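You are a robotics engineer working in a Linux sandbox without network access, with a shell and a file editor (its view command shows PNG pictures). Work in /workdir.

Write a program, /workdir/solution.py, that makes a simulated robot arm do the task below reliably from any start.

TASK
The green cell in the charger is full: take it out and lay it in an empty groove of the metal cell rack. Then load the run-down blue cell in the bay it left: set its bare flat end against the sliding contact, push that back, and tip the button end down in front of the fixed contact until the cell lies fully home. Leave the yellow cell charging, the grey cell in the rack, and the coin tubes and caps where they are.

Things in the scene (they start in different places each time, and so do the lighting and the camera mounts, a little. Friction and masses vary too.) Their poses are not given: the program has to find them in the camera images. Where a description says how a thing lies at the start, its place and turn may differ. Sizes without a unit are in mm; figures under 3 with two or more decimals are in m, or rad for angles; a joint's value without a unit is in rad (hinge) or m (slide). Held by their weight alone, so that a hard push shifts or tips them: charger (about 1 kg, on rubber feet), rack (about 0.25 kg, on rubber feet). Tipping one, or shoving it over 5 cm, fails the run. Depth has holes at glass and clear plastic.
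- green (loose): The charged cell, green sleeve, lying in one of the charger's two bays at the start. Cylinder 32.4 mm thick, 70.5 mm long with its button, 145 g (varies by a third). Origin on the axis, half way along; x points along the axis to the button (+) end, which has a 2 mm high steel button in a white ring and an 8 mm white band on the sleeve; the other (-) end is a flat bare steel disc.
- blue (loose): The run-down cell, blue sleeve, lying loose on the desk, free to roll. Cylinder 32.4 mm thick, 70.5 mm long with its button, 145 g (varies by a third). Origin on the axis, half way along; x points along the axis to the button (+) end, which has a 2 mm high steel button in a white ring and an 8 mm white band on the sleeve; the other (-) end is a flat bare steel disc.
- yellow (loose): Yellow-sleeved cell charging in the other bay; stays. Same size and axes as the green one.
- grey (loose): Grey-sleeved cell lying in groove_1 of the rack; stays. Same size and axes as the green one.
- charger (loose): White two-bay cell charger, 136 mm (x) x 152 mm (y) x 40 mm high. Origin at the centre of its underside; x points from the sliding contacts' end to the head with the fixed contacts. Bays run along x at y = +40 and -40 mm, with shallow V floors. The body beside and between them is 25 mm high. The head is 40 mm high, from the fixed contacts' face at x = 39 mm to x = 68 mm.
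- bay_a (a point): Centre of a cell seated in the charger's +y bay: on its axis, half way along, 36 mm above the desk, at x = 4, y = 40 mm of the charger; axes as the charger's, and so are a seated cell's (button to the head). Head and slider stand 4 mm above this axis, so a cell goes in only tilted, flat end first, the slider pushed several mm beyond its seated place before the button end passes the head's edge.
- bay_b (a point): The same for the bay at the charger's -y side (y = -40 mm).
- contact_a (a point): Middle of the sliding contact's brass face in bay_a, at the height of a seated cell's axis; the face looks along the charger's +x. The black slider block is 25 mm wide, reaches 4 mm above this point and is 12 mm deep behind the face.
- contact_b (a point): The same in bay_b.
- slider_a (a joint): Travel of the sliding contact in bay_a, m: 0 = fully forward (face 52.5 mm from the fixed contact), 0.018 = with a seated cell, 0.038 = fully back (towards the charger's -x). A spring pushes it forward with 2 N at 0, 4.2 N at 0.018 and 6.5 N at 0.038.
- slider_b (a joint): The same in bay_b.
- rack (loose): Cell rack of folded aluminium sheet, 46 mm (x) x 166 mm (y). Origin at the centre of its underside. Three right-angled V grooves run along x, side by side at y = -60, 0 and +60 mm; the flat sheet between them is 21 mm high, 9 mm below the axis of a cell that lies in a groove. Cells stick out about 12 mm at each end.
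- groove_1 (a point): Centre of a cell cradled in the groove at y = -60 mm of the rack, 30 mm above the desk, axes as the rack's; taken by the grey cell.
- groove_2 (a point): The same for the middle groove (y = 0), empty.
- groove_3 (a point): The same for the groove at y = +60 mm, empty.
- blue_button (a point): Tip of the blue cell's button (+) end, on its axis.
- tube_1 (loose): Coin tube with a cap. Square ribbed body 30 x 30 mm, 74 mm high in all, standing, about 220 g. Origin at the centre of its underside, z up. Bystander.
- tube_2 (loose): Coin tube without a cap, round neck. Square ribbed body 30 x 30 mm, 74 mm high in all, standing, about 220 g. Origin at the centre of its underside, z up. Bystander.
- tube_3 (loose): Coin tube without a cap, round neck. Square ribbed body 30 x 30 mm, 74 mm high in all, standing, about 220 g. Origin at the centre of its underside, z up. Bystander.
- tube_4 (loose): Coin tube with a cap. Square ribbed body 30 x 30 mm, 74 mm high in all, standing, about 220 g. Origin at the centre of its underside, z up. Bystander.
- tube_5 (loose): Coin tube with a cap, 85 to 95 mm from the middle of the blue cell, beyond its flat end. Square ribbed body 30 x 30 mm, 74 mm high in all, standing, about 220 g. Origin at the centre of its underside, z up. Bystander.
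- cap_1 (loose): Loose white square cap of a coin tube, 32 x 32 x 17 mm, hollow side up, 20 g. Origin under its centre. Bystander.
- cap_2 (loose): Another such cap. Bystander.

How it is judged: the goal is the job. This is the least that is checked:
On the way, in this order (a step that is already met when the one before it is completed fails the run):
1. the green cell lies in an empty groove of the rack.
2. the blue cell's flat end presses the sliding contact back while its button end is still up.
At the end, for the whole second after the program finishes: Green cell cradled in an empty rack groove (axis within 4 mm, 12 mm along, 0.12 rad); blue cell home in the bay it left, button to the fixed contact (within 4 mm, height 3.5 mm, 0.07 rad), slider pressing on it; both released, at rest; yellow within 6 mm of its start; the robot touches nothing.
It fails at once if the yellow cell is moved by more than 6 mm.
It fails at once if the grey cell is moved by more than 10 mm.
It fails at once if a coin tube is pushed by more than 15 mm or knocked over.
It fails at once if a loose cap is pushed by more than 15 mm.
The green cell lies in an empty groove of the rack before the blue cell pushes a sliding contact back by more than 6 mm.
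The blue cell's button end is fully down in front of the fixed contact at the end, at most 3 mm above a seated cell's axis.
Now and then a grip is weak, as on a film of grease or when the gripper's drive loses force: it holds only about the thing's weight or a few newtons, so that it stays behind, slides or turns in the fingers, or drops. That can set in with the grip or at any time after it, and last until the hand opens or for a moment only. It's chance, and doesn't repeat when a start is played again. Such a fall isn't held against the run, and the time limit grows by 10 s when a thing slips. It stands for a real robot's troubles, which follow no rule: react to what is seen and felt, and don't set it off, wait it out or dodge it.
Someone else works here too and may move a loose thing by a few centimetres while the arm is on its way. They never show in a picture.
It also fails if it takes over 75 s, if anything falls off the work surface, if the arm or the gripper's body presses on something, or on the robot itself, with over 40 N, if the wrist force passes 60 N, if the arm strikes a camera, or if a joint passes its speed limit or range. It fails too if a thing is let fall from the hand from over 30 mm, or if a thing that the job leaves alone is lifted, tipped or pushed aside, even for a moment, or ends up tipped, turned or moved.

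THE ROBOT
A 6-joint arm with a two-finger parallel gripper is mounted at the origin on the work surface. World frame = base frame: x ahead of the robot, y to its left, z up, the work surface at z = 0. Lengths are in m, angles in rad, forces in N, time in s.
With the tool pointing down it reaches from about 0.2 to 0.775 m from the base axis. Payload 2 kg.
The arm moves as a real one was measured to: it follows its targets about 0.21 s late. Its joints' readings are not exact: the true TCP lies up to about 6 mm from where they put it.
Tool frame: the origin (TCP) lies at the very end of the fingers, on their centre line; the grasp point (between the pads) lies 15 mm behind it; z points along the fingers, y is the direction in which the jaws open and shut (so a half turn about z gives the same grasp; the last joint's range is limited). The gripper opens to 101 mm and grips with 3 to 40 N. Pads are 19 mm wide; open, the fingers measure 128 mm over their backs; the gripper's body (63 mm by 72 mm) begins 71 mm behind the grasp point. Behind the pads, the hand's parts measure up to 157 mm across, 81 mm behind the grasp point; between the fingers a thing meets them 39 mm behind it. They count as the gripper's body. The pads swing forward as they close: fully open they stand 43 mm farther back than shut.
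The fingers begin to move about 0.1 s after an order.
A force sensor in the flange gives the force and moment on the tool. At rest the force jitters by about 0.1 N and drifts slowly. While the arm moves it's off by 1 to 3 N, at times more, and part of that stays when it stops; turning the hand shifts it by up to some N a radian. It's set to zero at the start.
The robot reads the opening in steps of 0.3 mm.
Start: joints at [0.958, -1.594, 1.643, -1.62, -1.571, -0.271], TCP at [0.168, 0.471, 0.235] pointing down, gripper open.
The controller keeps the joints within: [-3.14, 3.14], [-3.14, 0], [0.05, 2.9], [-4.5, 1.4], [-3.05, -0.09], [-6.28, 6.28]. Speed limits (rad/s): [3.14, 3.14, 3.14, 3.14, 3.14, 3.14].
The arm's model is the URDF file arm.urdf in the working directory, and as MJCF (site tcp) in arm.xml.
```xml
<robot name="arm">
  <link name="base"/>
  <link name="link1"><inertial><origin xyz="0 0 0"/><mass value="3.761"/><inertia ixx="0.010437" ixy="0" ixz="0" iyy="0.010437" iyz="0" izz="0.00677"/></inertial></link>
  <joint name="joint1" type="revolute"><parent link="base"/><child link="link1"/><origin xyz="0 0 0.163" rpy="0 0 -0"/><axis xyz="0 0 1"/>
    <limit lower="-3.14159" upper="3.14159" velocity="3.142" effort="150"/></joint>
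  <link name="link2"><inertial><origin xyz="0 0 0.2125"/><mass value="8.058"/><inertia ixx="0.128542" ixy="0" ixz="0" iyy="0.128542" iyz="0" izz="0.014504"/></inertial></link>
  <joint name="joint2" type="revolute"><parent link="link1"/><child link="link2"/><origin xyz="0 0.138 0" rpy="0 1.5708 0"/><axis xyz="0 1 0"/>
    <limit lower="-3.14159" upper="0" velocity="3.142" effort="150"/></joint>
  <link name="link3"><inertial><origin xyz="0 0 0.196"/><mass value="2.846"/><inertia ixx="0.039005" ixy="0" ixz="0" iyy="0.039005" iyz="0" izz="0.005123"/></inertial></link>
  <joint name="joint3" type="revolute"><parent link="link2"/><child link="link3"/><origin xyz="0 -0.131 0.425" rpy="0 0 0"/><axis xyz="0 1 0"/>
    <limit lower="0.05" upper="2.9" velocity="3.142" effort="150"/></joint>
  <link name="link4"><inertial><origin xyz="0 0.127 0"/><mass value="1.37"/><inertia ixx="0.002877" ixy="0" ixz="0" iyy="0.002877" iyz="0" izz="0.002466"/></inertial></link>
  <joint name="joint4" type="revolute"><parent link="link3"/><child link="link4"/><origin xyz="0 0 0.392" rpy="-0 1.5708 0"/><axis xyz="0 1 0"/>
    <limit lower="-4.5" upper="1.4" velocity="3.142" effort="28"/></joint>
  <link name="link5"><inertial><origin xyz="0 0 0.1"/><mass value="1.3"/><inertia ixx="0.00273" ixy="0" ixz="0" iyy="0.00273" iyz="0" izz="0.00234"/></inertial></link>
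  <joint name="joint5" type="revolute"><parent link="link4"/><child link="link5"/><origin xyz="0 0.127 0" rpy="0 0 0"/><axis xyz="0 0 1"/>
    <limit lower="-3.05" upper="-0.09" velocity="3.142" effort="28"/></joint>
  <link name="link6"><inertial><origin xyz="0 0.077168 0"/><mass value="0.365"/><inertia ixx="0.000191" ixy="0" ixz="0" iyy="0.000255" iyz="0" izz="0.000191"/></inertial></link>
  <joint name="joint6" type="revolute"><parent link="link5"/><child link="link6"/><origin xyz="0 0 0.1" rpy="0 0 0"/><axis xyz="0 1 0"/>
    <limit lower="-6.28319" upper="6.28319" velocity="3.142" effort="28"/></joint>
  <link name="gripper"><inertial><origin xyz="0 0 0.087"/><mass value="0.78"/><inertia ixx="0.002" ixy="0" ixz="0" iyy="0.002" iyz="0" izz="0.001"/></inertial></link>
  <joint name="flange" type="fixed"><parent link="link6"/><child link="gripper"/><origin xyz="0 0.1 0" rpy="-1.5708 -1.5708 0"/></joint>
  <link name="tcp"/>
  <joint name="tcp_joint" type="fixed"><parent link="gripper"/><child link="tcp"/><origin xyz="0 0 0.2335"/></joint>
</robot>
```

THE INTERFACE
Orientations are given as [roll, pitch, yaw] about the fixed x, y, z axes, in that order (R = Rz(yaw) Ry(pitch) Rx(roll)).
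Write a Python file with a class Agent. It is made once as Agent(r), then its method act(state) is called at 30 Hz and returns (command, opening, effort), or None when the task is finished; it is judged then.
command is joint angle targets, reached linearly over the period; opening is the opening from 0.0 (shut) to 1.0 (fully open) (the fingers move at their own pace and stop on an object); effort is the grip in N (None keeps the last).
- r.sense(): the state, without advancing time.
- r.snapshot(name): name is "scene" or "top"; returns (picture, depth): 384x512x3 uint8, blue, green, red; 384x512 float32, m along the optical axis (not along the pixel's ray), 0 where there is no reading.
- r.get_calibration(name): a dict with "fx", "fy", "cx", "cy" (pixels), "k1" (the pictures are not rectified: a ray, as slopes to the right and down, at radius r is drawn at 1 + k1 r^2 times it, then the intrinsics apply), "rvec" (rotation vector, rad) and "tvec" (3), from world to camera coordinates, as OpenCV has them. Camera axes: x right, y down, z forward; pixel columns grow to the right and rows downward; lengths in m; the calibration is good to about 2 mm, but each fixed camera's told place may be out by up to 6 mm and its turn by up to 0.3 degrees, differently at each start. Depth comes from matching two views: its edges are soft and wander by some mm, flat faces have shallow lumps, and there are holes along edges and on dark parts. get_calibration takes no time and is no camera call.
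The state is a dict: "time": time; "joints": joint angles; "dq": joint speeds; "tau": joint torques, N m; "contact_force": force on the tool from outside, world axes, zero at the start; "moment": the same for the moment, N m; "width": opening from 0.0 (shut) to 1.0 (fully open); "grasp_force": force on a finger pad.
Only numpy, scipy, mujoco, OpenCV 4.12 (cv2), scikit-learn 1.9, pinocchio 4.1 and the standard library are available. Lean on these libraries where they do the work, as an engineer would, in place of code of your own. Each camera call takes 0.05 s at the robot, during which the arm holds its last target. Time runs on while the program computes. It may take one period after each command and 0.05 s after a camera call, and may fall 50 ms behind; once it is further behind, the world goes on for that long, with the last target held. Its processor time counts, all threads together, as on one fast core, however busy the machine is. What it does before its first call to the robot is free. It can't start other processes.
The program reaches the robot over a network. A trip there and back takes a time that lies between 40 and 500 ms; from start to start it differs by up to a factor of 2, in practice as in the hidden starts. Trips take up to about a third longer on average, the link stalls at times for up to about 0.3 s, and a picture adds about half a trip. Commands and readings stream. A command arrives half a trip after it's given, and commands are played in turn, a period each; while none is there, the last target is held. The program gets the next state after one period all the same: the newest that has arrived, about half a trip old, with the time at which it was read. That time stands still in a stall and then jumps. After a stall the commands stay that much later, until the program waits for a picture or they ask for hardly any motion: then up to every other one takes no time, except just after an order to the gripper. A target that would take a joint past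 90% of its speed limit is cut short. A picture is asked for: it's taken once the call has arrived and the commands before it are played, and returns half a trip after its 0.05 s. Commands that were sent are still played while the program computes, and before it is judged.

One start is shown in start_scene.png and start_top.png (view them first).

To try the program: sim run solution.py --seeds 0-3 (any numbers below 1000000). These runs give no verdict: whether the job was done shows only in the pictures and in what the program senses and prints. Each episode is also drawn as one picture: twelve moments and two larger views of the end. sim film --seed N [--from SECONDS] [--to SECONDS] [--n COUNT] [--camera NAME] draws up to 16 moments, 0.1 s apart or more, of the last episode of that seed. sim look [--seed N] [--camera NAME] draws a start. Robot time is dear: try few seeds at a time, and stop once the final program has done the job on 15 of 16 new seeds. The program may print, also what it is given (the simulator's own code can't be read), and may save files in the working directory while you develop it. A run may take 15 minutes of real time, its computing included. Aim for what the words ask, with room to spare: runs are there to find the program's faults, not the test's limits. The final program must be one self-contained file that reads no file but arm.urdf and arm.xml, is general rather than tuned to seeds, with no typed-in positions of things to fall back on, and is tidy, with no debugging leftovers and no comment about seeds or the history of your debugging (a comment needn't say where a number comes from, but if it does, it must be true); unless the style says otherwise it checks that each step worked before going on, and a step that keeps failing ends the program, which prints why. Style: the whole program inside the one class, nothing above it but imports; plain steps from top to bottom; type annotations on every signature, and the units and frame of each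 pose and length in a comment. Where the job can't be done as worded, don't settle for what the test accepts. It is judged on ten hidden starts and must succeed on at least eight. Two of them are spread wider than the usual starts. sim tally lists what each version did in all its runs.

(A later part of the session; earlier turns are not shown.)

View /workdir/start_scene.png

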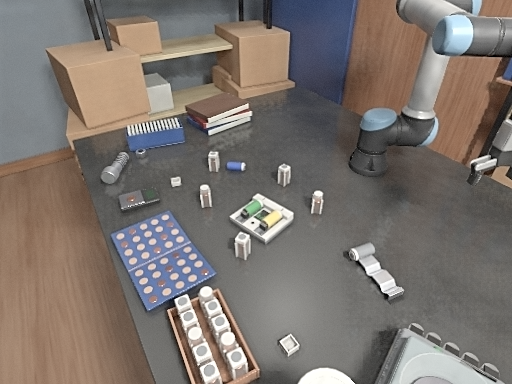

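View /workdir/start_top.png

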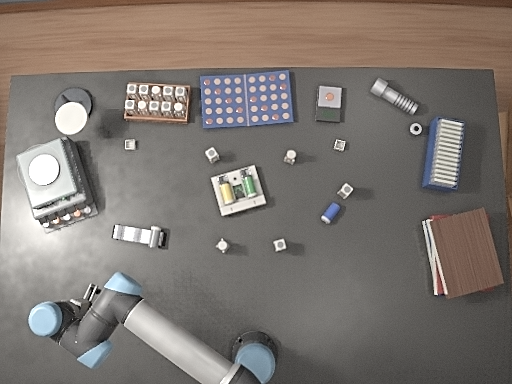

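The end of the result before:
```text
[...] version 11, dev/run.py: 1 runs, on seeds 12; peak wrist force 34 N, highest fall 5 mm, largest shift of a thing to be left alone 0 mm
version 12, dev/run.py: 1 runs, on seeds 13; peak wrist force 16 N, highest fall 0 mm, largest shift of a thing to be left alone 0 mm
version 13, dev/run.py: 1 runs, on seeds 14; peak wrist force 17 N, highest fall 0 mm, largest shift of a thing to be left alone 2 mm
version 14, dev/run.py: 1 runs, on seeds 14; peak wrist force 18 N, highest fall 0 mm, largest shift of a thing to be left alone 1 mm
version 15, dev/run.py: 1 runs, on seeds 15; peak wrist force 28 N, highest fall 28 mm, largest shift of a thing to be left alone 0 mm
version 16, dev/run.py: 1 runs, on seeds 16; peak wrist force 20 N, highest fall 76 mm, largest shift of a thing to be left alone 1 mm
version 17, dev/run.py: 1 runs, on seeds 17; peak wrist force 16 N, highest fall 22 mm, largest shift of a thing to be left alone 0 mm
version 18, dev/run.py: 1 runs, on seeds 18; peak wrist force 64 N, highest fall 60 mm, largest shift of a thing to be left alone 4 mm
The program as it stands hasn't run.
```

```bash
cd /workdir && sim film --seed 18 --from 36 --to 39.8 --n 2 --camera top; sim film --seed 18 --from 36 --to 39.8 --n 2 --camera scene; ls -t pics | head -3; ls -t data | head -3
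```

```text
picture: /workdir/pics/part_3_18.png
picture: /workdir/pics/part_4_18.png
part_4_18.png
part_3_18.png
part_2_18.png
r17.pkl
r16.pkl
r15.pkl
```

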